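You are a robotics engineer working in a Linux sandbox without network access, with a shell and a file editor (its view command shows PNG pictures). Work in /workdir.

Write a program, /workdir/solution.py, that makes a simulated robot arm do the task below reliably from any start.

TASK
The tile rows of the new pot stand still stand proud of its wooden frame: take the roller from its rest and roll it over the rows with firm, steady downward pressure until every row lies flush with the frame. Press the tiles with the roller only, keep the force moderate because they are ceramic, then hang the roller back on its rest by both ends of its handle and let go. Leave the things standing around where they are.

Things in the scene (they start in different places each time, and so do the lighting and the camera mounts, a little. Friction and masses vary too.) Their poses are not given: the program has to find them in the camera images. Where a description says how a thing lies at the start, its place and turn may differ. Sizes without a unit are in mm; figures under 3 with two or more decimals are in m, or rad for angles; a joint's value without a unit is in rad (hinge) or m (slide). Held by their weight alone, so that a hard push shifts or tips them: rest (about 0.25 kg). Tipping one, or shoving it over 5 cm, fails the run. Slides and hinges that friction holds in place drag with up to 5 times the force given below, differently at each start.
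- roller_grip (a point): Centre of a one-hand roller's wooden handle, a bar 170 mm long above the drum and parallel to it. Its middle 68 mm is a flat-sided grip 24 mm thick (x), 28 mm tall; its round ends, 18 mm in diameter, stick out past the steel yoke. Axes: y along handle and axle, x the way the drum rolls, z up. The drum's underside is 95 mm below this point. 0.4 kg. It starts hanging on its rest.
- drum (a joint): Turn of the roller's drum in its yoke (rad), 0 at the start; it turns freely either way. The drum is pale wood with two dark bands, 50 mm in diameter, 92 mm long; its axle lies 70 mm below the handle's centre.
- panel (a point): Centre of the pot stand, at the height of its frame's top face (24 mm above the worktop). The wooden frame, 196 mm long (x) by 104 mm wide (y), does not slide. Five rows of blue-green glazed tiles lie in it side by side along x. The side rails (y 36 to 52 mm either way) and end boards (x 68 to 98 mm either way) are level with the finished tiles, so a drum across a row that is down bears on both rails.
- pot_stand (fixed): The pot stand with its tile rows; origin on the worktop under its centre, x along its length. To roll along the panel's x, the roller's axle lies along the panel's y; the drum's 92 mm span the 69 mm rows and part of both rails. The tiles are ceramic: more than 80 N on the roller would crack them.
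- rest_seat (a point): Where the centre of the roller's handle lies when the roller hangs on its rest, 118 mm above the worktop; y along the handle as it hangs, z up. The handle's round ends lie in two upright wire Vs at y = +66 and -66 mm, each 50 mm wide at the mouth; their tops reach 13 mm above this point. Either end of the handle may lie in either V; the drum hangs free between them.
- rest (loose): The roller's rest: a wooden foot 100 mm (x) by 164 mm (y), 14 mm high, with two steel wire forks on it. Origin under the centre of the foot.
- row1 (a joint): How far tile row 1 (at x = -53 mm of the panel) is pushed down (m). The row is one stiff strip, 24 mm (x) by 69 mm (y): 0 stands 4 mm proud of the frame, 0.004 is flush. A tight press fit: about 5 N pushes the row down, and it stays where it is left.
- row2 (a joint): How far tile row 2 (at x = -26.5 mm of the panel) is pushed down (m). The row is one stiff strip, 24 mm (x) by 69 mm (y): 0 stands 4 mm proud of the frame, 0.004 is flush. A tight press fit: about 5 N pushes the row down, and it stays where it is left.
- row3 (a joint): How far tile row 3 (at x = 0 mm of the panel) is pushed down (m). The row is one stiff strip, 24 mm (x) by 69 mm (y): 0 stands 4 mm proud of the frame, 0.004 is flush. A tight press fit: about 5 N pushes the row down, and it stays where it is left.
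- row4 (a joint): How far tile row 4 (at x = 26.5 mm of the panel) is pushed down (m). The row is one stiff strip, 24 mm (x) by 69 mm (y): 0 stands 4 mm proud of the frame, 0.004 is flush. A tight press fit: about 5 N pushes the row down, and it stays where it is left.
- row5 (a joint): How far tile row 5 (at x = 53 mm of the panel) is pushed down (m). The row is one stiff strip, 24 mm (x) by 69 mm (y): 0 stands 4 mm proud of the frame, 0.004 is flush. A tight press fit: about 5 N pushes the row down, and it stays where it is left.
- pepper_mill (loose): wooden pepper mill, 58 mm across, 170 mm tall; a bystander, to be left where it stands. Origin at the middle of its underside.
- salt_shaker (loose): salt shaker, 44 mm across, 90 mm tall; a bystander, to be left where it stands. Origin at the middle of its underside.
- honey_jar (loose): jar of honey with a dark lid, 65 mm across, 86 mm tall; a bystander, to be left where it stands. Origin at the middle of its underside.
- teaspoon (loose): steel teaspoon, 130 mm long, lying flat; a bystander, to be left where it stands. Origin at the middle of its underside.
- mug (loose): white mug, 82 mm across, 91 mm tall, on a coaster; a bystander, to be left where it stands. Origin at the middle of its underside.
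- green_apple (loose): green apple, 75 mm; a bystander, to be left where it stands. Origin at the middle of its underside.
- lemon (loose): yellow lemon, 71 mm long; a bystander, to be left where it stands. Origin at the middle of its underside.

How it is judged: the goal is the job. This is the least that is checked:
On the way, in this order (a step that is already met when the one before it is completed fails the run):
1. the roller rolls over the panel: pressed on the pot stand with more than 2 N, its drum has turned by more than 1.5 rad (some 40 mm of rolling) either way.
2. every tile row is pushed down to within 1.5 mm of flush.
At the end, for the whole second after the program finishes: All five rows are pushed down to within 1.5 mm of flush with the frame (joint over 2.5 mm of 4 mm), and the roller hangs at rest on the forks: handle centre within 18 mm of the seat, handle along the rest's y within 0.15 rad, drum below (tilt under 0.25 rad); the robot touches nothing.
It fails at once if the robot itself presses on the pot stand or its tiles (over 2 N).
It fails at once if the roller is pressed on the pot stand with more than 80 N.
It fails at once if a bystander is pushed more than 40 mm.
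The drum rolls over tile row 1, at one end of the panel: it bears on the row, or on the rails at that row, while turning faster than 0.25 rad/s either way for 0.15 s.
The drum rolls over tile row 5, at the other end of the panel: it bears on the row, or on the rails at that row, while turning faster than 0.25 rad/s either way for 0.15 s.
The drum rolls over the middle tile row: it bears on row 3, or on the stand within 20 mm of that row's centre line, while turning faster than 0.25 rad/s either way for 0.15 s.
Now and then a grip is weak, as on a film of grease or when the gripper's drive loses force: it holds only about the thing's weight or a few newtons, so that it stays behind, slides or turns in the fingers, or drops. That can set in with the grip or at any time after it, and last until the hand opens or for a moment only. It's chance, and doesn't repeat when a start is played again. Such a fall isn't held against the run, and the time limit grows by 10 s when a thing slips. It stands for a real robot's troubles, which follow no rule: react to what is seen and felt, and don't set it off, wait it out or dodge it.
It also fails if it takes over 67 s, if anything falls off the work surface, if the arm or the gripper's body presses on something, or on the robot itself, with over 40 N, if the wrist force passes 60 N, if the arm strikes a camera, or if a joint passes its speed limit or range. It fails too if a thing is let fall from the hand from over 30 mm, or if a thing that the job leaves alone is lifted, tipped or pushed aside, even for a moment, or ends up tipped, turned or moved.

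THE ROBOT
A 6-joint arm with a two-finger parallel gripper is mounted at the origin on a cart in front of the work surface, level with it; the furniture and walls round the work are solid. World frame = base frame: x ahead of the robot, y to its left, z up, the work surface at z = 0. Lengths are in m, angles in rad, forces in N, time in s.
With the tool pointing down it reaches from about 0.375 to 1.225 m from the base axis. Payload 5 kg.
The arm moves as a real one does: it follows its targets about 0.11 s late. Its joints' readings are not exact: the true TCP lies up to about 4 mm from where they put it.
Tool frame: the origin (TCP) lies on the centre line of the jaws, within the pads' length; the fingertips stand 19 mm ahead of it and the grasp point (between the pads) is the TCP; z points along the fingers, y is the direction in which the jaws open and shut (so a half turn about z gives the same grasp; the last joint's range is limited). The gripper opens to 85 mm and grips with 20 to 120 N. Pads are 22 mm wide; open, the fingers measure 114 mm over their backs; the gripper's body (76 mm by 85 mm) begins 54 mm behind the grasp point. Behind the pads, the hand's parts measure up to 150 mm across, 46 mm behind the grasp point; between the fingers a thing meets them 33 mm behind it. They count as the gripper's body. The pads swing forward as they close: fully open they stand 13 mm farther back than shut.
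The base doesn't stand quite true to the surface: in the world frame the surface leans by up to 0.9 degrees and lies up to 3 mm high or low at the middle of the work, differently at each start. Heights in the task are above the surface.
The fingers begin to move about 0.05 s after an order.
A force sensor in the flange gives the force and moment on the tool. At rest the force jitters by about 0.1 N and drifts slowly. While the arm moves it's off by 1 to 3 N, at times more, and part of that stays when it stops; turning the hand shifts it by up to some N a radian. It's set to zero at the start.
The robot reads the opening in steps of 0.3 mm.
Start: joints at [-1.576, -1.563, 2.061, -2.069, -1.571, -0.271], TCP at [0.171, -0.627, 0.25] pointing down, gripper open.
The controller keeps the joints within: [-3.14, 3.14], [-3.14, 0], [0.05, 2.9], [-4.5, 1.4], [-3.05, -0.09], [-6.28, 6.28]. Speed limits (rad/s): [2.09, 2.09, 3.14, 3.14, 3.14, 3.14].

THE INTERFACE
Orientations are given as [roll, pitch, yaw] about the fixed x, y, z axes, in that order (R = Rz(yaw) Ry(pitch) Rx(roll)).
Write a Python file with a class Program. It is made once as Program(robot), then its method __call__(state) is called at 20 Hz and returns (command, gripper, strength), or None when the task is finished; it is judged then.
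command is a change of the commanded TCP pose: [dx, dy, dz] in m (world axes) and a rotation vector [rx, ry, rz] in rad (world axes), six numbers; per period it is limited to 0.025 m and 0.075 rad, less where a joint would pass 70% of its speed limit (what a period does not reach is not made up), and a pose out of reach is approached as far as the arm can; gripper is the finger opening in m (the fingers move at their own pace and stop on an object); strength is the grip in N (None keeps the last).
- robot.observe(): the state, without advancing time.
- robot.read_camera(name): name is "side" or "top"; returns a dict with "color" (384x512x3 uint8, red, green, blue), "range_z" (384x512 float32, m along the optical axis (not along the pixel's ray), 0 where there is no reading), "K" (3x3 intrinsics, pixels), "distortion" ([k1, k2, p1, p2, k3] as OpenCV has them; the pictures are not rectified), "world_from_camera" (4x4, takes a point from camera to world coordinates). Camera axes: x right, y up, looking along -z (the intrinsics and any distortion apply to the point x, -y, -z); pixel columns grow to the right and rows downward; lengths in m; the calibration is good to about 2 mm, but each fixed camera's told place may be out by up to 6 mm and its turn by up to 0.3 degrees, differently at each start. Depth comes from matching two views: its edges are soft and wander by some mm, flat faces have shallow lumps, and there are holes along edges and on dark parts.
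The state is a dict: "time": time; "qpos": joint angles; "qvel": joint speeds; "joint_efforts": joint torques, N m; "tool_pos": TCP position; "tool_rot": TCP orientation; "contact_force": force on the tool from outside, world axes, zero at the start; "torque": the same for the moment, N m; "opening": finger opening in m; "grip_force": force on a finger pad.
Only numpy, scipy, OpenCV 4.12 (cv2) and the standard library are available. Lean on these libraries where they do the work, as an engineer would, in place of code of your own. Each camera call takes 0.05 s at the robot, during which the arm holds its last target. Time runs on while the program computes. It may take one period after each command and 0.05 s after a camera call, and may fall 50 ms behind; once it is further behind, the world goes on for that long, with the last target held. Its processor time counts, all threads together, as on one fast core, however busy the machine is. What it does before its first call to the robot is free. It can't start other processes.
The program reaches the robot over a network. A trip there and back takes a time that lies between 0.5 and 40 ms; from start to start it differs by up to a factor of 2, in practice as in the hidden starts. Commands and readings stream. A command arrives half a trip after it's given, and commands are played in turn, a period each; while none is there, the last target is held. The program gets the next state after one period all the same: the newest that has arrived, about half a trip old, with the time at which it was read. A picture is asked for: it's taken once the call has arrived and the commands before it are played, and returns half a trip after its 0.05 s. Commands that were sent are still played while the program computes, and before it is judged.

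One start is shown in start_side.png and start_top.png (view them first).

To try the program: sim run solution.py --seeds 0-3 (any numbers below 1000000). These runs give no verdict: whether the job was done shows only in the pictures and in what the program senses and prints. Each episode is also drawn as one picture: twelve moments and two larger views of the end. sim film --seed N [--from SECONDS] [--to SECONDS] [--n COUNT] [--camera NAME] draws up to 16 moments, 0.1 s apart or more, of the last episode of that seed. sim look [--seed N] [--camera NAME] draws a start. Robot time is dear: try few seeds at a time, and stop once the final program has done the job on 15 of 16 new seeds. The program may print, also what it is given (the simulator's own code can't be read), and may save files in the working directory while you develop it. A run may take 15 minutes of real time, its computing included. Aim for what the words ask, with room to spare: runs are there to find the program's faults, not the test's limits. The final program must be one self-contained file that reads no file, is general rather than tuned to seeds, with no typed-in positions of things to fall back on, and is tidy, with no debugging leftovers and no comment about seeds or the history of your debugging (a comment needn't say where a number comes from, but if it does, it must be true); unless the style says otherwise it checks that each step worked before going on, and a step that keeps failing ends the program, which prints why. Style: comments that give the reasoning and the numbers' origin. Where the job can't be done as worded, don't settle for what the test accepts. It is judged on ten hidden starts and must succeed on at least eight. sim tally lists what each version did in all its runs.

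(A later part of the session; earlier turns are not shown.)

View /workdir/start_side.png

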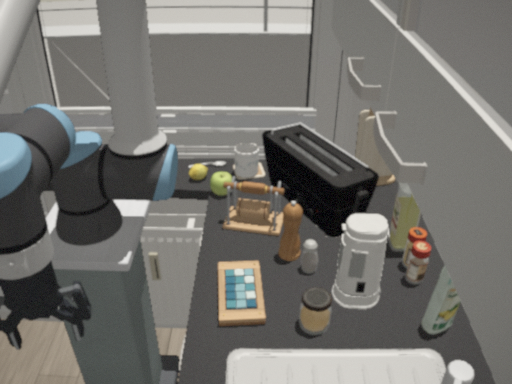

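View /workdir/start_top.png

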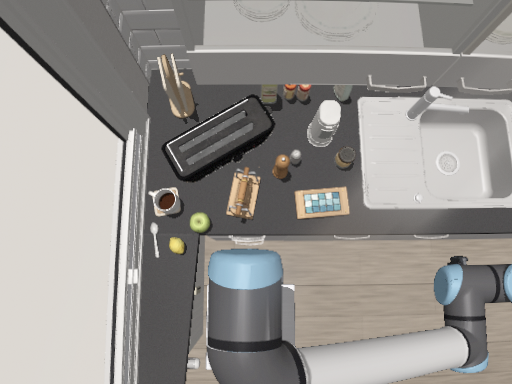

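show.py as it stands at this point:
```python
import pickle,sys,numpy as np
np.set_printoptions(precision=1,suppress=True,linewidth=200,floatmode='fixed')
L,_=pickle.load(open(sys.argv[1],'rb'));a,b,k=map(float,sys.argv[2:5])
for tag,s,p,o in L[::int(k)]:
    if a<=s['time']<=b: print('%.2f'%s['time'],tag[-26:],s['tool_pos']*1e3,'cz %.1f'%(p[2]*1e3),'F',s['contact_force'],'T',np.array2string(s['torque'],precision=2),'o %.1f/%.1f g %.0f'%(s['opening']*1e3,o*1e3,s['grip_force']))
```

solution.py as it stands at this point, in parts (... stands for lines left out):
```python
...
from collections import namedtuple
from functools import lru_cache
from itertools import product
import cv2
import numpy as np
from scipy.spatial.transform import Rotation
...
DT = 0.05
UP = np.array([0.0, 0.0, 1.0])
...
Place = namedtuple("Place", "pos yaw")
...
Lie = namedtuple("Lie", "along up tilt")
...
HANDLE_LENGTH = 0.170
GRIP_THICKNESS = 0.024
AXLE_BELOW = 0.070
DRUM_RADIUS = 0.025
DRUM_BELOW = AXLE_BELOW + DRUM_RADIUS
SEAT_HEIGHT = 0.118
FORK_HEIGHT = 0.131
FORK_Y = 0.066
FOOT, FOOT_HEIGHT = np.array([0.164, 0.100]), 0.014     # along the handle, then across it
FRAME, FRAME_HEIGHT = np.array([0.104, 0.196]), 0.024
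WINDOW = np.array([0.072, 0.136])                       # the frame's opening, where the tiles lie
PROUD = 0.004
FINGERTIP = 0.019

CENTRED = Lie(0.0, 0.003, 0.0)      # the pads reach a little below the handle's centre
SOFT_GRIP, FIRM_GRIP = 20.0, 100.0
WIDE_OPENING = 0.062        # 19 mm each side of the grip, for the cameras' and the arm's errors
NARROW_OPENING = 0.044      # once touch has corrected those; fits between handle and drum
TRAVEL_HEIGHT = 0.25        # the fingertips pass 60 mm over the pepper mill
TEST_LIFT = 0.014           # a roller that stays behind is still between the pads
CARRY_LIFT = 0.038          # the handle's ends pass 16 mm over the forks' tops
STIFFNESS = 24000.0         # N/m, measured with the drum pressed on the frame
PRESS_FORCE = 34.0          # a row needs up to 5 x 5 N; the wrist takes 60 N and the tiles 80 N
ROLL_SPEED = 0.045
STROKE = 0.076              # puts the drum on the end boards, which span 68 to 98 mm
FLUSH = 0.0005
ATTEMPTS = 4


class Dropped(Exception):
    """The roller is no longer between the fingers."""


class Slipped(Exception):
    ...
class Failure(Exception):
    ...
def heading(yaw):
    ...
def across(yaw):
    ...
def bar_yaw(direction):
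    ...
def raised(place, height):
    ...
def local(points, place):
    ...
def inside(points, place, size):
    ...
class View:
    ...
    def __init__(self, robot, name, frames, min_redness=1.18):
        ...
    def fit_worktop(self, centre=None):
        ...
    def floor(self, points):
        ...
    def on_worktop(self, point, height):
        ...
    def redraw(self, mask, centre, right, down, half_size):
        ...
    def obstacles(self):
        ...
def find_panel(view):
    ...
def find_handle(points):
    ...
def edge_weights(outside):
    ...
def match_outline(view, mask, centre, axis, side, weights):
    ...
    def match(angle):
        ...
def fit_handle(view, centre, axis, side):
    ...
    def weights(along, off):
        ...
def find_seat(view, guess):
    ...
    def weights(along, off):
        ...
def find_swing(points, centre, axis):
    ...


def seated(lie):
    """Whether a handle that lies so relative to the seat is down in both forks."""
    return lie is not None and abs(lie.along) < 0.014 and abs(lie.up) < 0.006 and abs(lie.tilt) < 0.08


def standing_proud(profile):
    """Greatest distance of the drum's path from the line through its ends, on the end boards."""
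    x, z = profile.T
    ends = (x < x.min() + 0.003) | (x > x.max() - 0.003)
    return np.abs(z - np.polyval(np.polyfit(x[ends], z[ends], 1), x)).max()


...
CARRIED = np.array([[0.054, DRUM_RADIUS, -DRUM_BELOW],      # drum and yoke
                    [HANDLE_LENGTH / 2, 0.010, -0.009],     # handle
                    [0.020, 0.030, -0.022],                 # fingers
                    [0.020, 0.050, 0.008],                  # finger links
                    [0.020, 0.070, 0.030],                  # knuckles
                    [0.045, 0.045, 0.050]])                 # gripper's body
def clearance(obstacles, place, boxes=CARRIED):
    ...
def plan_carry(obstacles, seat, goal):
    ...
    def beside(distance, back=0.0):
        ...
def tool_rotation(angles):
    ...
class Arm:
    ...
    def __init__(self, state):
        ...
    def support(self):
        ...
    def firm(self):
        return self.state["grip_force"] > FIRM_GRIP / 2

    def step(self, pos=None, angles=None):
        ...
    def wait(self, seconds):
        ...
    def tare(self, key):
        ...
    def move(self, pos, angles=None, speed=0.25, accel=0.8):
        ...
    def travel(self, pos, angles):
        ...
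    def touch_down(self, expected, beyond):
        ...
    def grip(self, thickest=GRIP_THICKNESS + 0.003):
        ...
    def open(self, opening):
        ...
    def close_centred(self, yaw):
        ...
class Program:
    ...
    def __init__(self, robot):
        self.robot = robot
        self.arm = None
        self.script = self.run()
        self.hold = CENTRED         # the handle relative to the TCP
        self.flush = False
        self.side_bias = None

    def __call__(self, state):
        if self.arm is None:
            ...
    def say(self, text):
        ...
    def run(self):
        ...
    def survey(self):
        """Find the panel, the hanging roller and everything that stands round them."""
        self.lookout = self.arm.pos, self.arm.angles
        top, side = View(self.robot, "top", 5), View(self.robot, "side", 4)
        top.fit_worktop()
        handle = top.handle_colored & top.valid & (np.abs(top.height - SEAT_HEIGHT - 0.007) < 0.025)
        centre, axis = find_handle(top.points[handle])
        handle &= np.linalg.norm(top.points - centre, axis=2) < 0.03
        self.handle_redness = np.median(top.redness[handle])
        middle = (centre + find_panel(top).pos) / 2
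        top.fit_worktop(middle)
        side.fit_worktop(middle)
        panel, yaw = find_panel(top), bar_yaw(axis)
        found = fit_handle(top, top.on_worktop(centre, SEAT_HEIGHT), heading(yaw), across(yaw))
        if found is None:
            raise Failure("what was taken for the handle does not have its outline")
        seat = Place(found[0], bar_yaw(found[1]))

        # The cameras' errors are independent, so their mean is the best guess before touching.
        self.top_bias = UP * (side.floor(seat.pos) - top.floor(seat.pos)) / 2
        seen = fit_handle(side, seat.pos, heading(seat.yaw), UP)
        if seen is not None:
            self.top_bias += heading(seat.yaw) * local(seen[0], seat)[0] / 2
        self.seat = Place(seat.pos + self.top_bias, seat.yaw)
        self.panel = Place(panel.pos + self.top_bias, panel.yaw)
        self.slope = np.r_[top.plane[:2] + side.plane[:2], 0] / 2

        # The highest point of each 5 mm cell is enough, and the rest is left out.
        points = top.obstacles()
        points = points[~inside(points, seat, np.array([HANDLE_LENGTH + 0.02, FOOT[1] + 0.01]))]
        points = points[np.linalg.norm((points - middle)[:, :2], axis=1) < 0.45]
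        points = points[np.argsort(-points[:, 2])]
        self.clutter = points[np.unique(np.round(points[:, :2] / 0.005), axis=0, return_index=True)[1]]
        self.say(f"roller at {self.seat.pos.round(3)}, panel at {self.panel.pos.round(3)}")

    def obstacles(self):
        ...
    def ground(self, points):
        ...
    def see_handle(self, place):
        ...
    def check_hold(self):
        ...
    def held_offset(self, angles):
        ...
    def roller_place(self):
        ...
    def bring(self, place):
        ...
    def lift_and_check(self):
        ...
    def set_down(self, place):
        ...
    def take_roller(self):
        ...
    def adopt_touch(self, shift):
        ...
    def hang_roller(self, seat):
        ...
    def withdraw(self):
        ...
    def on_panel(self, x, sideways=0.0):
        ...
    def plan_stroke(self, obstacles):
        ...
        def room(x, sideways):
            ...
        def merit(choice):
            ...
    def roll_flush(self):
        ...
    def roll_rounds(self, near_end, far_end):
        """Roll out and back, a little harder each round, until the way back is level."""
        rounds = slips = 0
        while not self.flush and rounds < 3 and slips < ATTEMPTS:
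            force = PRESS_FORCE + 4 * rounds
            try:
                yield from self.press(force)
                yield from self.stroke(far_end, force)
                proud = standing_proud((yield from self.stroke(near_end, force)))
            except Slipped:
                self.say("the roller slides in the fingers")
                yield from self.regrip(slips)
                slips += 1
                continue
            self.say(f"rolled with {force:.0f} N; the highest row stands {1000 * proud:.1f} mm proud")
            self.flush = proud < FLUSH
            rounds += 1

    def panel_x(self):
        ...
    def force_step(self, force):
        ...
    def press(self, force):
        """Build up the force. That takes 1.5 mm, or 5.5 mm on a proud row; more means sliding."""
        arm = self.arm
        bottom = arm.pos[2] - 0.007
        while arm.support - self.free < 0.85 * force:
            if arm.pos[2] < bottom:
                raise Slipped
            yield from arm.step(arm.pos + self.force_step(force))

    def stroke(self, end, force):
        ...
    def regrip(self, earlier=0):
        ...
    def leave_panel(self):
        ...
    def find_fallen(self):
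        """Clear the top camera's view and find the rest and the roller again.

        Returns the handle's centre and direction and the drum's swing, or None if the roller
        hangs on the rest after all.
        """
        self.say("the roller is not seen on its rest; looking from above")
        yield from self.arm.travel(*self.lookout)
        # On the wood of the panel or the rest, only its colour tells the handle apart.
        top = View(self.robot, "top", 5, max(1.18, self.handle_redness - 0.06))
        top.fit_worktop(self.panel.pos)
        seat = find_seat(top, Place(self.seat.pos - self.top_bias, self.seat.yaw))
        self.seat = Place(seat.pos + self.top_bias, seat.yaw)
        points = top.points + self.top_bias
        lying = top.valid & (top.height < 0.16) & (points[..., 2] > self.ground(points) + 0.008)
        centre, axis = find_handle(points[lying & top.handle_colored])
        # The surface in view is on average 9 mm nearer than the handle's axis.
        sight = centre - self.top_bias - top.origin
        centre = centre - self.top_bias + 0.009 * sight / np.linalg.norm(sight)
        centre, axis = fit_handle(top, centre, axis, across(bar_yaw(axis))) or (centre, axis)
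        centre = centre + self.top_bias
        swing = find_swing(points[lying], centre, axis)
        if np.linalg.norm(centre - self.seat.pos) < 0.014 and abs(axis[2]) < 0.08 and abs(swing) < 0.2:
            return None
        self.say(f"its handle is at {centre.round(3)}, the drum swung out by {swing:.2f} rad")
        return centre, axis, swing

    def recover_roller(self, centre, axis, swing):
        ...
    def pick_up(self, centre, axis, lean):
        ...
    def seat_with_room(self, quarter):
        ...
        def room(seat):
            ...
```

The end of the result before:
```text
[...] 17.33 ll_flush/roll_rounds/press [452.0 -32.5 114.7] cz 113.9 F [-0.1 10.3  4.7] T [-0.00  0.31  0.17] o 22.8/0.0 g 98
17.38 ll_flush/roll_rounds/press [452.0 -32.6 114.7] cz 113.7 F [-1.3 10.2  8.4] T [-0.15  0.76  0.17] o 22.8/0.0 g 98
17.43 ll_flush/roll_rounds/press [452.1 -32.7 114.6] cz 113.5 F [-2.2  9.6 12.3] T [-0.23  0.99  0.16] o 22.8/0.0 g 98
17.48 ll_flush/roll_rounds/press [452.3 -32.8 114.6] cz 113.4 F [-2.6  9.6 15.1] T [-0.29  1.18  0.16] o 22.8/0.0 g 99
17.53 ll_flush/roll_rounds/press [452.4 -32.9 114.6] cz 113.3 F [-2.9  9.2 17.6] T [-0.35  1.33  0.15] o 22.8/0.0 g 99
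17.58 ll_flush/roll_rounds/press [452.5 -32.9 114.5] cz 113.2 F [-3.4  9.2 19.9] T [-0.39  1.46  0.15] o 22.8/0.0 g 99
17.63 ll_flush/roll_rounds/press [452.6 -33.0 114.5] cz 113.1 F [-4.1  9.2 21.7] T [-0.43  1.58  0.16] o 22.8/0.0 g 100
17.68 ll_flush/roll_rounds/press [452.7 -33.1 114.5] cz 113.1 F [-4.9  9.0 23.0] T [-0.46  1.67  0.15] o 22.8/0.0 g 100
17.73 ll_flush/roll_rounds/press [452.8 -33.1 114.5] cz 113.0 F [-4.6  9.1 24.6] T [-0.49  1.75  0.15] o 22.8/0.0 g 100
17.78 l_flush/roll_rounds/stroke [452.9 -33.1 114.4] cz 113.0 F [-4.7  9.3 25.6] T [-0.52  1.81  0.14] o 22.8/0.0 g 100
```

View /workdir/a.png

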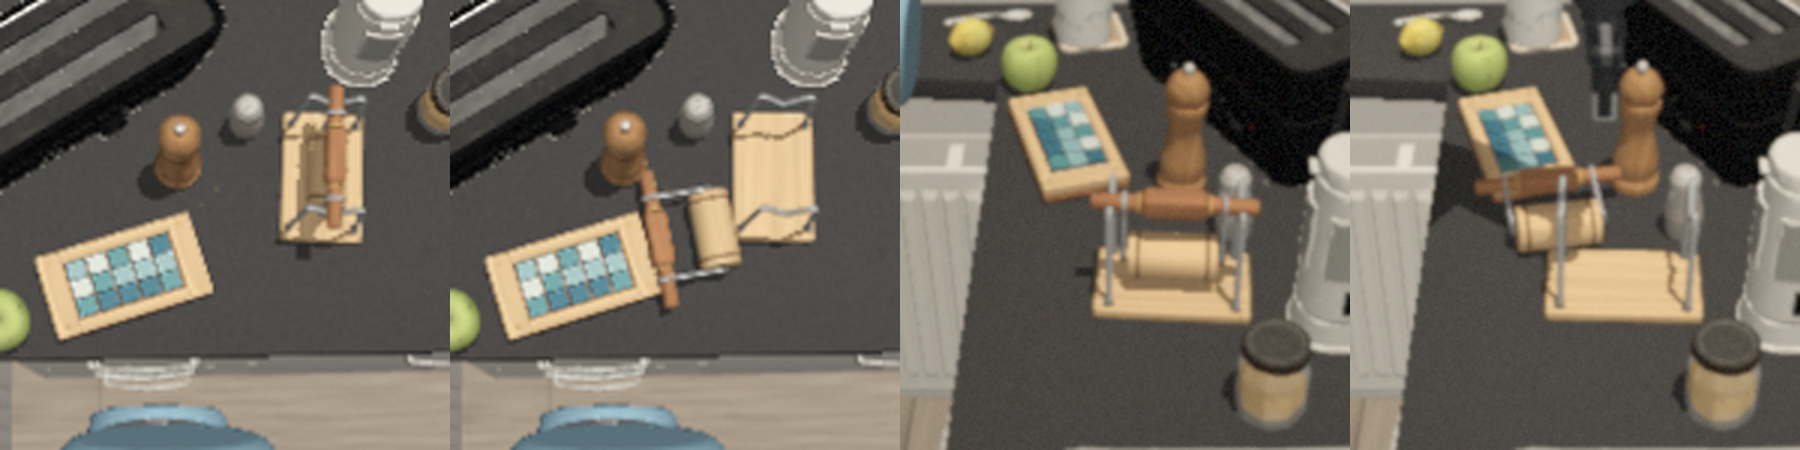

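```bash
cd /workdir; python3 - <<'E'
s=open('solution.py').read()
def rep(a,b):
    global s
    assert s.count(a)==1,a
    s=s.replace(a,b)
rep('''        lying = top.valid & (top.height < 0.16) & (points[..., 2] > self.ground(points) + 0.008)
''','''        lying = top.valid & (top.height < 0.16) & (points[..., 2] > self.ground(points) + 0.008)
        # What has stood in the same place from the start, away from the rest, is not the roller.
        moved = (self.first_depth == 0) | (self.first_depth - top.depth > 0.008)
        lying &= moved | inside(points, self.seat, REST_ZONE)
''')
rep('''        top.fit_worktop()
''','''        self.first_depth = top.depth
        top.fit_worktop()
''')
rep("np.array([HANDLE_LENGTH + 0.02, FOOT[1] + 0.01])","REST_ZONE")
rep('''FRAME, FRAME_HEIGHT =''','''REST_ZONE = np.array([HANDLE_LENGTH + 0.02, FOOT[1] + 0.01])
FRAME, FRAME_HEIGHT =''')
rep('''        return self.state["grip_force"] > FIRM_GRIP / 2''','''        """A sound grip reads within 4% of the order; the weak ones measured read under 60%."""
        return self.state["grip_force"] > 0.75 * FIRM_GRIP''')
rep('''            if arm.pos[2] < bottom:
                raise Slipped''','''            if arm.pos[2] < bottom or not arm.firm:
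                raise Slipped''')
open('solution.py','w').write(s)
E
cat > t7.py <<'E'
from solution import *
import pickle,sys
class R:
    def __init__(s,S): s.S=list(S)
    def read_camera(s,n):
        i=[k for k,x in enumerate(s.S) if x[1]==n][0]; return s.S.pop(i)[2]
np.set_printoptions(precision=3,suppress=True)
for f in sys.argv[1:]:
    L,S=pickle.load(open(f'data/r{f}.pkl','rb'));View._rays.clear()
    P=Program(R(S));P.arm=Arm(L[0][1]);P.survey();P.arm.travel=lambda *a:iter(())
    try: next(P.find_fallen())
    except StopIteration as e: print(e.value,P.seat)
    except Failure as e: print(e)
E
OMP_NUM_THREADS=1 python3 t7.py 18094695 17812449 17737522 17798809 17520977;  python3 show.py data/r18094695.pkl 11 15.2 4| cut -c1-140
```

```text
  0.0 s: roller at [ 0.552 -0.206  0.115], panel at [0.431 0.044 0.023]
  0.0 s: the roller is not seen on its rest; looking from above
  0.0 s: its handle is at [ 0.47  -0.061  0.031], the drum swung out by -1.44 rad
(array([ 0.47 , -0.061,  0.031]), array([ 0.986,  0.166, -0.006]), np.float64(-1.4400000000000062)) Place(pos=array([ 0.551, -0.208,  0.115]), yaw=-0.006413303360575551)
  0.0 s: roller at [ 0.437 -0.019  0.117], panel at [ 0.455 -0.215  0.024]
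  0.0 s: the roller is not seen on its rest; looking from above
  0.0 s: its handle is at [ 0.399 -0.151  0.032], the drum swung out by 1.50 rad
(array([ 0.399, -0.151,  0.032]), array([ 0.992, -0.034,  0.121]), np.float64(1.4999999999999747)) Place(pos=array([ 0.439, -0.014,  0.117]), yaw=-0.2662691712093588)
  0.0 s: roller at [ 0.436 -0.222  0.115], panel at [0.476 0.045 0.023]
  0.0 s: the roller is not seen on its rest; looking from above
  0.0 s: its handle is at [ 0.446 -0.183  0.022], the drum swung out by 1.59 rad
(array([ 0.446, -0.183,  0.022]), array([ 1.   , -0.024, -0.014]), np.float64(1.589999999999974)) Place(pos=array([ 0.434, -0.237,  0.115]), yaw=-0.026234721680954642)
  0.0 s: roller at [ 0.452 -0.202  0.118], panel at [ 0.441 -0.011  0.023]
  0.0 s: the roller is not seen on its rest; looking from above
  0.0 s: its handle is at [ 0.45  -0.046  0.034], the drum swung out by -1.77 rad
(array([ 0.45 , -0.046,  0.034]), array([ 0.957,  0.287, -0.052]), np.float64(-1.770000000000004)) Place(pos=array([ 0.453, -0.202,  0.118]), yaw=0.15837108673451317)
  0.0 s: roller at [0.452 0.007 0.118], panel at [ 0.49  -0.291  0.021]
  0.0 s: the roller is not seen on its rest; looking from above
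  0.0 s: its handle is at [ 0.478 -0.152  0.03 ], the drum swung out by 1.47 rad
(array([ 0.478, -0.152,  0.03 ]), array([ 0.718, -0.695,  0.032]), np.float64(1.4699999999999749)) Place(pos=array([0.453, 0.009, 0.119]), yaw=0.24737424220662318)
11.18 roll_flush/bring/move [451.8 -32.5 229.5] cz 212.6 F [ 1.2 10.2 -2.3] T [0.07 0.04 0.17] o 23.4/0.0 g 59
11.38 roll_flush/bring/move [451.8 -32.4 208.6] cz 180.2 F [ 1.5 10.2 -2.1] T [0.06 0.02 0.17] o 23.4/0.0 g 59
11.58 roll_flush/bring/move [451.6 -32.3 177.0] cz 156.0 F [ 0.9 10.5 -3.7] T [0.05 0.02 0.18] o 23.4/0.0 g 59
11.78 roll_flush/check_hold/wait [451.3 -32.2 155.5] cz 152.6 F [ 1.8 10.3 -5.1] T [0.06 0.03 0.17] o 23.4/0.0 g 59
12.13 _down/touch_down/tare/wait [451.5 -32.3 152.3] cz 152.6 F [ 1.1  9.8 -3.5] T [0.05 0.02 0.17] o 23.4/0.0 g 59
12.33 _flush/set_down/touch_down [451.5 -32.3 152.3] cz 151.6 F [ 1.4  9.7 -3.3] T [0.06 0.02 0.16] o 23.4/0.0 g 59
12.53 _flush/set_down/touch_down [451.5 -32.3 150.8] cz 147.6 F [ 1.2 10.0 -3.0] T [0.06 0.01 0.17] o 23.4/0.0 g 59
12.73 _flush/set_down/touch_down [451.5 -32.3 146.9] cz 143.6 F [ 1.1  9.9 -2.6] T [0.06 0.01 0.17] o 23.4/0.0 g 59
12.93 _flush/set_down/touch_down [451.5 -32.3 142.9] cz 139.6 F [ 1.8 10.6 -3.2] T [0.05 0.02 0.17] o 23.4/0.0 g 59
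13.13 _flush/set_down/touch_down [451.5 -32.3 138.9] cz 135.6 F [ 1.5 10.3 -2.6] T [0.05 0.01 0.16] o 23.4/0.0 g 59
13.33 _flush/set_down/touch_down [451.5 -32.3 134.9] cz 131.6 F [ 1.7 10.6 -3.3] T [0.06 0.02 0.17] o 23.4/0.0 g 59
13.53 _flush/set_down/touch_down [451.5 -32.3 130.9] cz 127.6 F [ 1.3 10.4 -3.1] T [0.06 0.02 0.18] o 23.4/0.0 g 59
13.73 _flush/set_down/touch_down [451.5 -32.3 126.9] cz 123.6 F [ 1.3 10.5 -3.5] T [0.06 0.03 0.18] o 23.4/0.0 g 59
13.93 _flush/set_down/touch_down [451.5 -32.3 122.9] cz 120.2 F [ 1.2 10.6 -3.5] T [0.05 0.03 0.18] o 23.4/0.0 g 59
14.13 _flush/set_down/touch_down [451.5 -32.3 119.8] cz 118.6 F [ 1.2 10.4 -3.6] T [0.06 0.02 0.17] o 23.4/0.0 g 59
14.33 _flush/set_down/touch_down [451.5 -32.3 118.1] cz 117.0 F [ 1.3  9.8 -3.3] T [0.05 0.02 0.17] o 23.4/0.0 g 59
14.53 _flush/set_down/touch_down [451.5 -32.3 116.5] cz 115.4 F [ 1.0 10.4 -3.6] T [0.05 0.02 0.17] o 23.4/0.0 g 59
14.73 ll_flush/roll_rounds/press [451.8 -32.5 115.2] cz 115.2 F [0.7 8.0 2.3] T [-0.86  0.08  0.17] o 23.4/0.0 g 59
14.93 ll_flush/roll_rounds/press [451.9 -32.6 115.2] cz 114.2 F [0.6 8.0 2.3] T [-0.84  0.10  0.17] o 23.4/0.0 g 59
15.13 ll_flush/roll_rounds/press [452.0 -32.7 114.5] cz 113.4 F [-0.2  6.9  6.9] T [-0.98  0.34  0.16] o 23.4/0.0 g 59
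```

```bash
cd /workdir; python3 - <<'E'
s=open('solution.py').read()
a='''        self.hold = CENTRED         # the handle relative to the TCP
        self.flush = False
        self.side_bias = None
'''
assert a in s
s=s.replace(a,'''        self.hold = CENTRED         # the handle relative to the TCP
        self.flush = False
        self.side_bias = None
        self.track = 0.0            # the drum's sideways offset from the panel's centre line
        self.free = 0.0             # the force reading with the roller hanging in the hand
''')
s=s.replace("the highest row stands {1000 * proud:.1f} mm proud","the drum's path is level within {1000 * proud:.2f} mm")
s=s.replace("standing_proud","unevenness").replace("proud = unev","error = unev").replace("1000 * proud","1000 * error").replace("proud < FLUSH","error < FLUSH")
s=s.replace("FLUSH = 0.0005\n","FLUSH = 0.0005              # unevenness accepted, of the 4 mm that the rows stood proud\n")
open('solution.py','w').write(s)
E
awk 'length>110' solution.py; sed -n '/^class Program/,$p' solution.py; sim run solution.py --seeds 100-107
```

```text
class Program:
    """Places are kept in the arm's own coordinates. The cameras may be a centimetre off those:
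    `top_bias` and `side_bias`, settled by the first grasp, are added to what they show."""

    def __init__(self, robot):
        self.robot = robot
        self.arm = None
        self.script = self.run()
        self.hold = CENTRED         # the handle relative to the TCP
        self.flush = False
        self.side_bias = None
        self.track = 0.0            # the drum's sideways offset from the panel's centre line
        self.free = 0.0             # the force reading with the roller hanging in the hand

    def __call__(self, state):
        if self.arm is None:
            self.arm = Arm(state)
        self.arm.state = state
        return next(self.script, None)

    def say(self, text):
        print(f"{self.arm.state['time']:5.1f} s: {text}")

    def run(self):
        try:
            self.survey()
            fallen = None
            for _ in range(ATTEMPTS + 1):
                try:
                    if fallen is None:
                        yield from self.take_roller()
                        yield from self.roll_flush()
                    else:
                        yield from self.recover_roller(*fallen)
                except Dropped:
                    self.say("the roller has left the fingers")
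                yield from self.withdraw()
                fallen = None if seated(self.see_handle(self.seat)) else (yield from self.find_fallen())
                if fallen is None and self.flush:
                    self.say("done: the rows are flush and the roller hangs on its rest")
                    return
            raise Failure("the roller keeps getting away")
        except Failure as failure:
            self.say(f"giving up: {failure}")

    # ---- looking

    def survey(self):
        """Find the panel, the hanging roller and everything that stands round them."""
        self.lookout = self.arm.pos, self.arm.angles
        top, side = View(self.robot, "top", 5), View(self.robot, "side", 4)
        self.first_depth = top.depth
        top.fit_worktop()
        handle = top.handle_colored & top.valid & (np.abs(top.height - SEAT_HEIGHT - 0.007) < 0.025)
        centre, axis = find_handle(top.points[handle])
        handle &= np.linalg.norm(top.points - centre, axis=2) < 0.03
        self.handle_redness = np.median(top.redness[handle])
        middle = (centre + find_panel(top).pos) / 2
        top.fit_worktop(middle)
        side.fit_worktop(middle)
        panel, yaw = find_panel(top), bar_yaw(axis)
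        found = fit_handle(top, top.on_worktop(centre, SEAT_HEIGHT), heading(yaw), across(yaw))
        if found is None:
            raise Failure("what was taken for the handle does not have its outline")
        seat = Place(found[0], bar_yaw(found[1]))

        # The cameras' errors are independent, so their mean is the best guess before touching.
        self.top_bias = UP * (side.floor(seat.pos) - top.floor(seat.pos)) / 2
        seen = fit_handle(side, seat.pos, heading(seat.yaw), UP)
        if seen is not None:
            self.top_bias += heading(seat.yaw) * local(seen[0], seat)[0] / 2
        self.seat = Place(seat.pos + self.top_bias, seat.yaw)
        self.panel = Place(panel.pos + self.top_bias, panel.yaw)
        self.slope = np.r_[top.plane[:2] + side.plane[:2], 0] / 2

        # The highest point of each 5 mm cell is enough, and the rest is left out.
        points = top.obstacles()
        points = points[~inside(points, seat, REST_ZONE)]
        points = points[np.linalg.norm((points - middle)[:, :2], axis=1) < 0.45]
        points = points[np.argsort(-points[:, 2])]
        self.clutter = points[np.unique(np.round(points[:, :2] / 0.005), axis=0, return_index=True)[1]]
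        self.say(f"roller at {self.seat.pos.round(3)}, panel at {self.panel.pos.round(3)}")

    def obstacles(self):
        """What the camera saw, and the forks from their known size: they are too thin to see well."""
        pos, yaw = raised(self.seat, FORK_HEIGHT - SEAT_HEIGHT)
        forks = [pos + y * heading(yaw) + x * across(yaw)
                 for y in (-FORK_Y, FORK_Y) for x in np.linspace(-0.04, 0.04, 9)]
        return np.vstack([self.clutter + self.top_bias, forks])

    def ground(self, points):
        """Height of the worktop, the rest's foot or the panel under `points`, with 5 mm to the side."""
        worktop = self.panel.pos[2] - FRAME_HEIGHT + (points - self.panel.pos) @ self.slope
        return worktop + np.select([inside(points, self.panel, WINDOW + 0.01) & (not self.flush),
                                    inside(points, self.panel, FRAME + 0.01),
                                    inside(points, self.seat, FOOT + 0.01)],
                                   [FRAME_HEIGHT + PROUD, FRAME_HEIGHT, FOOT_HEIGHT])

    def see_handle(self, place):
        """How the handle lies relative to `place`, by the side camera, or None if it isn't there."""
        guess = place if self.side_bias is None else Place(place.pos - self.side_bias, place.yaw)
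        seen = fit_handle(View(self.robot, "side", 2), guess.pos, heading(place.yaw), UP)
        if seen is None:
            return None
        along, _, up = local(seen[0], guess)
        return Lie(along, up, np.arcsin(seen[1][2]))

    def check_hold(self):
        """Measure how the roller sits in the fingers; True if the grip is firm and has held."""
        arm = self.arm
        yield from arm.wait(0.15)
        place = self.roller_place()
        lie = self.see_handle(place)
        if lie is None and arm.state["grip_force"] < 1:
            raise Dropped
        # The limits are about twice the scatter of the camera's readings.
        if lie is None or (abs(lie.along) < 0.007 and abs(lie.up) < 0.004 and abs(lie.tilt) < 0.07):
            return arm.firm
        self.say(f"the roller has moved in the fingers by {np.round(lie, 3)}")
        seen = place.pos + lie.along * heading(place.yaw) + lie.up * UP
        along, _, ahead = tool_rotation(arm.angles).inv().apply(seen - arm.pos)
        self.hold = Lie(along, -ahead, lie.tilt - arm.angles[1])
        return False

    # ---- handling

    def held_offset(self, angles):
        return tool_rotation(angles).apply([self.hold.along, 0, -self.hold.up])

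    def roller_place(self):
        return Place(self.arm.pos + self.held_offset(self.arm.angles), self.arm.angles[2])

    def bring(self, place):
        """Move so that the handle lies level at `place`, however it sits in the fingers."""
        angles = [0.0, -np.clip(self.hold.tilt, -0.35, 0.35), place.yaw]
        yield from self.arm.move(place.pos - self.held_offset(angles), angles)

    def lift_and_check(self):
        yield from self.arm.move(self.arm.pos + TEST_LIFT * UP)
        return (yield from self.check_hold())

    def set_down(self, place):
        """Lower the roller from above `place`; returns the force reading with it hanging free."""
        above = raised(place, self.roller_place().pos[2] - place.pos[2])
        yield from self.bring(above)
        free = yield from self.arm.touch_down(above.pos[2] - place.pos[2], 0.020)
        if free is None:
            raise Failure("nothing takes the roller's weight where it should")
        return free

    def take_roller(self):
        """Grasp the hanging roller and lift it just off its seat, again if it does not follow."""
        arm, yaw = self.arm, self.seat.yaw
        if np.linalg.norm((arm.pos - self.seat.pos)[:2]) > 0.03 or abs(arm.angles[2] - yaw) > 0.1:
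            yield from arm.travel(self.seat.pos, [0, 0, yaw])
        for _ in range(ATTEMPTS):
            self.hold = CENTRED
            lie = None if self.side_bias is None else self.see_handle(self.seat)
            # A roller that hangs off-centre is still gripped, and later rolled, by its middle.
            along = 0.0 if lie is None or abs(lie.along) < 0.003 else lie.along
            yield from self.bring(Place(self.seat.pos + along * heading(yaw), yaw))
            before = arm.pos
            gripped = yield from arm.close_centred(yaw)
            self.adopt_touch(arm.pos - before)
            if gripped:
                if (yield from self.lift_and_check()):
                    return
                yield from self.set_down(self.seat)
            self.say("the grip is not good; gripping again")
            arm.open(NARROW_OPENING)
            yield from arm.wait(0.4)
        raise Failure("cannot get a firm grip on the roller")

    def adopt_touch(self, shift):
        """The pads have found the handle: correct the seat, and the first time the cameras too."""
        self.seat = Place(self.seat.pos + shift, self.seat.yaw)
        if self.side_bias is None:
            self.top_bias = self.top_bias + shift
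            self.panel = Place(self.panel.pos + shift, self.panel.yaw)
            lie = self.see_handle(self.seat) or Lie(0, 0, 0)
            self.side_bias = -(lie.along * heading(self.seat.yaw) + lie.up * UP)

    def hang_roller(self, seat):
        """Lay the handle's ends in the forks, and see that they are in before letting go."""
        for _ in range(ATTEMPTS):
            yield from self.bring(raised(seat, CARRY_LIFT))
            yield from self.check_hold()
            yield from self.set_down(seat)
            lie = self.see_handle(seat)
            if seated(lie) or (lie is None and abs(self.roller_place().pos[2] - seat.pos[2]) < 0.005):
                return
            self.say("the handle is not down in both forks; trying again")
            yield from self.arm.move(self.arm.pos + TEST_LIFT * UP)
        raise Failure("the handle does not go into the forks")

    def withdraw(self):
        arm = self.arm
        arm.open(NARROW_OPENING)
        yield from arm.wait(0.4)
        yield from arm.move(np.r_[arm.pos[:2], max(arm.pos[2], self.seat.pos[2] + 0.07)])
        yield from arm.wait(0.15)

    # ---- rolling

    def on_panel(self, x, sideways=0.0):
        """Where the handle is when the drum stands on the frame at `x` along the panel."""
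        offset = x * across(self.panel.yaw) + sideways * heading(self.panel.yaw)
        return Place(self.panel.pos + offset + (DRUM_BELOW + offset @ self.slope) * UP, self.panel.yaw)

    def plan_stroke(self, obstacles):
        """The stroke's sideways offset and its ends, the one nearer the rest first.

        It follows the centre line from end board to end board, unless the handle, which is wider
        than the panel, would come within 10 mm of something. There is some play: 9 mm to the
        side the drum still spans the rows, and at 58 mm it has passed the last row's middle.
        """
        @lru_cache(None)
        def room(x, sideways):
            return clearance(obstacles, self.on_panel(x, sideways))

        def merit(choice):
            sideways, left, right = choice
            gap = min(room(x, sideways) for x in (left, 0.04, 0.02, 0.0, -0.02, -0.04, right))
            return min(gap, 0.010) - 0.1 * (1.5 * abs(sideways) + right - left)

        reaches = np.linspace(STROKE, 0.058, 7)
        sideways, *ends = max(product(np.linspace(-0.009, 0.009, 7), reaches, -reaches), key=merit)
        return sideways, ends if local(self.seat.pos, self.panel)[1] > 0 else ends[::-1]

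    def roll_flush(self):
        """Carry the roller to the panel, roll the rows down and hang it back."""
        obstacles = self.obstacles()
        self.track, (near_end, far_end) = self.plan_stroke(obstacles)
        landing = self.on_panel(near_end, self.track)
        route = plan_carry(obstacles, self.seat, raised(landing, CARRY_LIFT))
        for place in route:
            yield from self.bring(place)
        held = yield from self.check_hold()
        self.free = yield from self.set_down(landing)
        if not held or self.roller_place().pos[2] - landing.pos[2] > 0.006:
            yield from self.regrip()
        yield from self.roll_rounds(near_end, far_end)
        yield from self.leave_panel()
        for place in reversed(route):
            yield from self.bring(place)
        yield from self.hang_roller(self.seat)
        if not self.flush:
            yield from self.withdraw()
            raise Failure("the rows could not be rolled flush; the roller is back on its rest")

    def roll_rounds(self, near_end, far_end):
        """Roll out and back, a little harder each round, until the way back is level."""
        rounds = slips = 0
        while not self.flush and rounds < 3 and slips < ATTEMPTS:
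            force = PRESS_FORCE + 4 * rounds
            try:
                yield from self.press(force)
                yield from self.stroke(far_end, force)
                error = unevenness((yield from self.stroke(near_end, force)))
            except Slipped:
                self.say("the roller slides in the fingers")
                yield from self.regrip(slips)
                slips += 1
                continue
            self.say(f"rolled with {force:.0f} N; the drum's path is level within {1000 * error:.2f} mm")
            self.flush = error < FLUSH
            rounds += 1

    def panel_x(self):
        return local(self.roller_place().pos, self.panel)[1]

    def force_step(self, force):
        """Height change for one period: a fifth of the error, as the loop is three periods late."""
        error = self.arm.support - self.free - force
        return np.clip(0.2 * error / STIFFNESS, -0.00025, 0.001) * UP

    def press(self, force):
        """Build up the force. That takes 1.5 mm, or 5.5 mm on a proud row; more means sliding."""
        arm = self.arm
        bottom = arm.pos[2] - 0.007
        while arm.support - self.free < 0.85 * force:
            if arm.pos[2] < bottom or not arm.firm:
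                raise Slipped
            yield from arm.step(arm.pos + self.force_step(force))

    def stroke(self, end, force):
        """Roll to `end` under steady force; returns the measured heights along the panel."""
        arm, forward = self.arm, across(self.panel.yaw)
        direction = forward + (forward @ self.slope) * UP
        profile, speed, light, dwell = [], 0.0, 0, 4
        while dwell:
            left = end - self.panel_x()
            dwell -= int(abs(left) < 1e-4)
            speed = min(speed + 0.2 * DT, ROLL_SPEED, np.sqrt(0.3 * abs(left)))
            advance = np.clip(left, -speed * DT, speed * DT)
            yield from arm.step(arm.pos + advance * direction + self.force_step(force))
            light = light + 1 if arm.support - self.free < force / 2 else 0
            if light > 4 or not arm.firm:
                raise Slipped
            tool = arm.state["tool_pos"]
            profile.append((local(tool, self.panel)[1], tool[2]))
        return np.array(profile)

    def regrip(self, earlier=0):
        """Renew the grip with the drum standing on the panel.

        The jaws stay closer than the handle's 37 mm diagonal, so that it cannot topple
        between them; they open a little more for each regrip that did not help.
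        """
        arm = self.arm
        self.say("gripping again on the panel")
        for attempt in range(earlier, earlier + ATTEMPTS):
            place = self.on_panel(self.panel_x(), self.track)
            arm.open(min(0.032 + 0.002 * attempt, 0.036))
            self.hold = CENTRED
            yield from arm.wait(0.15)
            yield from self.bring(place)
            yield from arm.wait(0.1)
            if (yield from arm.grip()):
                return
            if abs(arm.state["opening"] - GRIP_THICKNESS) > 0.003:
                raise Dropped
        raise Failure("cannot get a firm grip on the roller")

    def leave_panel(self):
        for attempt in range(ATTEMPTS):
            if (yield from self.lift_and_check()):
                return
            yield from self.set_down(self.on_panel(self.panel_x(), self.track))
            yield from self.regrip(attempt)
        raise Failure("the roller does not come up from the panel")

    # ---- after a fall

    def find_fallen(self):
        """Clear the top camera's view and find the rest and the roller again.

        Returns the handle's centre and direction and the drum's swing, or None if the roller
        hangs on the rest after all.
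        """
        self.say("the roller is not seen on its rest; looking from above")
        yield from self.arm.travel(*self.lookout)
        # On the wood of the panel or the rest, only its colour tells the handle apart.
        top = View(self.robot, "top", 5, max(1.18, self.handle_redness - 0.06))
        top.fit_worktop(self.panel.pos)
        seat = find_seat(top, Place(self.seat.pos - self.top_bias, self.seat.yaw))
        self.seat = Place(seat.pos + self.top_bias, seat.yaw)
        points = top.points + self.top_bias
        lying = top.valid & (top.height < 0.16) & (points[..., 2] > self.ground(points) + 0.008)
        # What has stood in the same place from the start, away from the rest, is not the roller.
        moved = (self.first_depth == 0) | (self.first_depth - top.depth > 0.008)
        lying &= moved | inside(points, self.seat, REST_ZONE)
        centre, axis = find_handle(points[lying & top.handle_colored])
        # The surface in view is on average 9 mm nearer than the handle's axis.
        sight = centre - self.top_bias - top.origin
        centre = centre - self.top_bias + 0.009 * sight / np.linalg.norm(sight)
        centre, axis = fit_handle(top, centre, axis, across(bar_yaw(axis))) or (centre, axis)
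        centre = centre + self.top_bias
        swing = find_swing(points[lying], centre, axis)
        if np.linalg.norm(centre - self.seat.pos) < 0.014 and abs(axis[2]) < 0.08 and abs(swing) < 0.2:
            return None
        self.say(f"its handle is at {centre.round(3)}, the drum swung out by {swing:.2f} rad")
        return centre, axis, swing

    def recover_roller(self, centre, axis, swing):
        """Pick the roller up as it lies and hang it on the rest, where the drum swings down."""
        arm = self.arm
        # The grip is four-sided: take the pair of faces that is nearer to upright.
        quarter = int(np.clip(np.round(swing / (np.pi / 2)), -1, 1))
        yield from self.pick_up(centre, axis, swing - quarter * np.pi / 2)

        # Cross with the drum's underside 40 mm over the pepper mill.
        seat = self.seat_with_room(quarter) if quarter else self.seat
        height = 0.21 + (DRUM_RADIUS if quarter else DRUM_BELOW)
        yield from arm.move(arm.pos + (height - self.roller_place().pos[2]) * UP)
        yield from self.bring(Place(np.r_[seat.pos[:2], height], seat.yaw))
        yield from self.hang_roller(seat)

        # Opening slowly lets the handle turn between the pads, which keep it in the forks.
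        arm.holding, arm.strength = False, FIRM_GRIP
        for opening in np.linspace(arm.state["opening"], 0.040, 24):
            arm.opening = opening
            yield from arm.step()
        yield from arm.wait(1.0)

    def pick_up(self, centre, axis, lean):
        """Grip the fallen roller's handle with the fingertips, clear of what it lies on."""
        arm = self.arm
        if np.linalg.norm(centre[:2]) < 0.38:
            raise Failure("the roller lies too near the base to be reached")
        # The pads turn the handle through the remaining angle; leaning fully would lower one finger.
        angles = [np.clip(lean / 2, -0.4, 0.4), np.clip(np.arcsin(axis[2]), -0.35, 0.35), bar_yaw(axis)]
        corners = list(product((-0.011, 0.011), (-0.03, -0.014, 0.014, 0.03), (0,)))
        tips = centre + tool_rotation(angles).apply(corners)
        past_centre = min(0.016, (tips[:, 2] - self.ground(tips)).min() - 0.008)
        if past_centre < -0.005:
            raise Failure("there is no room for the fingers round the fallen handle")
        self.hold = Lie(0.0, past_centre - FINGERTIP, 0.0)
        grasp = centre - self.held_offset(angles)
        arm.open(NARROW_OPENING)
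        yield from arm.travel(grasp, angles)
        yield from arm.move(grasp + 0.03 * UP)
        if (yield from arm.touch_down(0.03, 0.0)) is not None:
            self.say("the fingers met something on the way down")
            yield from arm.move(arm.pos + 0.002 * UP)
        yield from arm.wait(0.15)
        while arm.opening > GRIP_THICKNESS:
            arm.opening -= 0.002
            yield from arm.step()
        if not (yield from arm.grip(thickest=0.038)):
            raise Dropped

    def seat_with_room(self, quarter):
        """The seat, turned end for end if the drum, held out level, has more room on that side."""
        def room(seat):
            drum = Place(seat.pos + quarter * AXLE_BELOW * across(seat.yaw), seat.yaw)
            box = np.array([[0.054, DRUM_RADIUS, -DRUM_RADIUS - 0.02]])
            return min(0.010, clearance(self.clutter + self.top_bias, drum, box))
        pos, yaw = self.seat
        return max((self.seat, Place(pos, yaw + np.copysign(np.pi, self.arm.angles[2] - yaw))), key=room)
seed 100: ran (59.38 s, 1.58 s of it while the program computed)
  peaks (forces smoothed over 0.04 s; joint_speed as a share of its limit): {'wrist_N': 31.73, 'joint_speed': 0.32}
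  printed:
      0.0 s: roller at [ 0.519 -0.069  0.114], panel at [ 0.447 -0.347  0.022]
     13.2 s: the roller has moved in the fingers by [ 0.017 -0.03   0.435]
     17.7 s: gripping again on the panel
     19.1 s: the roller has left the fingers
     20.3 s: the roller is not seen on its rest; looking from above
     23.5 s: its handle is at [ 0.474 -0.27   0.034], the drum swung out by 1.38 rad
     28.9 s: the fingers met something on the way down
     30.1 s: the roller has left the fingers
     31.5 s: the roller is not seen on its rest; looking from above
     34.6 s: its handle is at [ 0.489 -0.253  0.033], the drum swung out by 1.38 rad
     40.1 s: the fingers met something on the way down
     41.2 s: the roller has left the fingers
     42.7 s: the roller is not seen on its rest; looking from above
     46.0 s: its handle is at [ 0.504 -0.238  0.029], the drum swung out by 1.47 rad
     51.5 s: the fingers met something on the way down
     52.7 s: the roller has left the fingers
     54.1 s: the roller is not seen on its rest; looking from above
     57.5 s: its handle is at [ 0.51  -0.235  0.01 ], the drum swung out by 1.74 rad
     57.5 s: giving up: there is no room for the fingers round the fallen handle
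seed 101: ran (29.49 s, 0.82 s of it while the program computed)
  peaks (forces smoothed over 0.04 s; joint_speed as a share of its limit): {'wrist_N': 36.0, 'joint_speed': 0.28}
  printed:
      0.0 s: roller at [ 0.462 -0.278  0.114], panel at [ 0.463 -0.092  0.019]
     21.0 s: rolled with 34 N; the drum's path is level within 0.09 mm
     28.0 s: done: the rows are flush and the roller hangs on its rest
seed 102: ran (29.74 s, 0.82 s of it while the program computed)
  peaks (forces smoothed over 0.04 s; joint_speed as a share of its limit): {'wrist_N': 34.52, 'joint_speed': 0.39}
  printed:
      0.0 s: roller at [0.438 0.058 0.116], panel at [ 0.421 -0.185  0.019]
     21.6 s: rolled with 34 N; the drum's path is level within 0.08 mm
     28.3 s: done: the rows are flush and the roller hangs on its rest
seed 103: ran (33.32 s, 0.83 s of it while the program computed)
  peaks (forces smoothed over 0.04 s; joint_speed as a share of its limit): {'wrist_N': 34.23, 'joint_speed': 0.28}
  printed:
      0.0 s: roller at [ 0.542 -0.343  0.115], panel at [ 0.491 -0.017  0.022]
     23.2 s: rolled with 34 N; the drum's path is level within 0.10 mm
     31.8 s: done: the rows are flush and the roller hangs on its rest
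seed 104: ran (31.8 s, 0.76 s of it while the program computed)
  peaks (forces smoothed over 0.04 s; joint_speed as a share of its limit): {'wrist_N': 34.8, 'joint_speed': 0.36}
  printed:
      0.0 s: roller at [0.468 0.007 0.116], panel at [ 0.465 -0.305  0.02 ]
     22.9 s: rolled with 34 N; the drum's path is level within 0.12 mm
     30.3 s: done: the rows are flush and the roller hangs on its rest
seed 105: ran (30.99 s, 0.68 s of it while the program computed)
  peaks (forces smoothed over 0.04 s; joint_speed as a share of its limit): {'wrist_N': 36.45, 'joint_speed': 0.32}
  printed:
      0.0 s: roller at [ 0.517 -0.084  0.12 ], panel at [ 0.409 -0.291  0.026]
     22.2 s: rolled with 34 N; the drum's path is level within 0.11 mm
     29.5 s: done: the rows are flush and the roller hangs on its rest
seed 106: ran (32.97 s, 0.41 s of it while the program computed)
  peaks (forces smoothed over 0.04 s; joint_speed as a share of its limit): {'wrist_N': 34.82, 'joint_speed': 0.29}
  printed:
      0.0 s: roller at [ 0.437 -0.193  0.108], panel at [0.449 0.015 0.016]
     21.3 s: rolled with 34 N; the drum's path is level within 0.07 mm
     21.8 s: the roller has moved in the fingers by [-0.008  0.    -0.   ]
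     23.6 s: gripping again on the panel
     31.4 s: done: the rows are flush and the roller hangs on its rest
seed 107: ran (32.66 s, 0.46 s of it while the program computed)
  peaks (forces smoothed over 0.04 s; joint_speed as a share of its limit): {'wrist_N': 35.07, 'joint_speed': 0.33}
  printed:
      0.0 s: roller at [ 0.465 -0.073  0.114], panel at [ 0.526 -0.27   0.022]
     15.5 s: the roller slides in the fingers
     15.5 s: gripping again on the panel
     24.4 s: rolled with 34 N; the drum's path is level within 0.12 mm
     31.2 s: done: the rows are flush and the roller hangs on its rest
seed 100 drawn, picture: /workdir/pics/film_43_100.png
seed 101 drawn, picture: /workdir/pics/film_43_101.png
seed 102 drawn, picture: /workdir/pics/film_43_102.png
seed 103 drawn, picture: /workdir/pics/film_43_103.png
seed 104 drawn, picture: /workdir/pics/film_43_104.png
seed 105 drawn, picture: /workdir/pics/film_43_105.png
seed 106 drawn, picture: /workdir/pics/film_43_106.png
seed 107 drawn, picture: /workdir/pics/film_43_107.png
8 run
```

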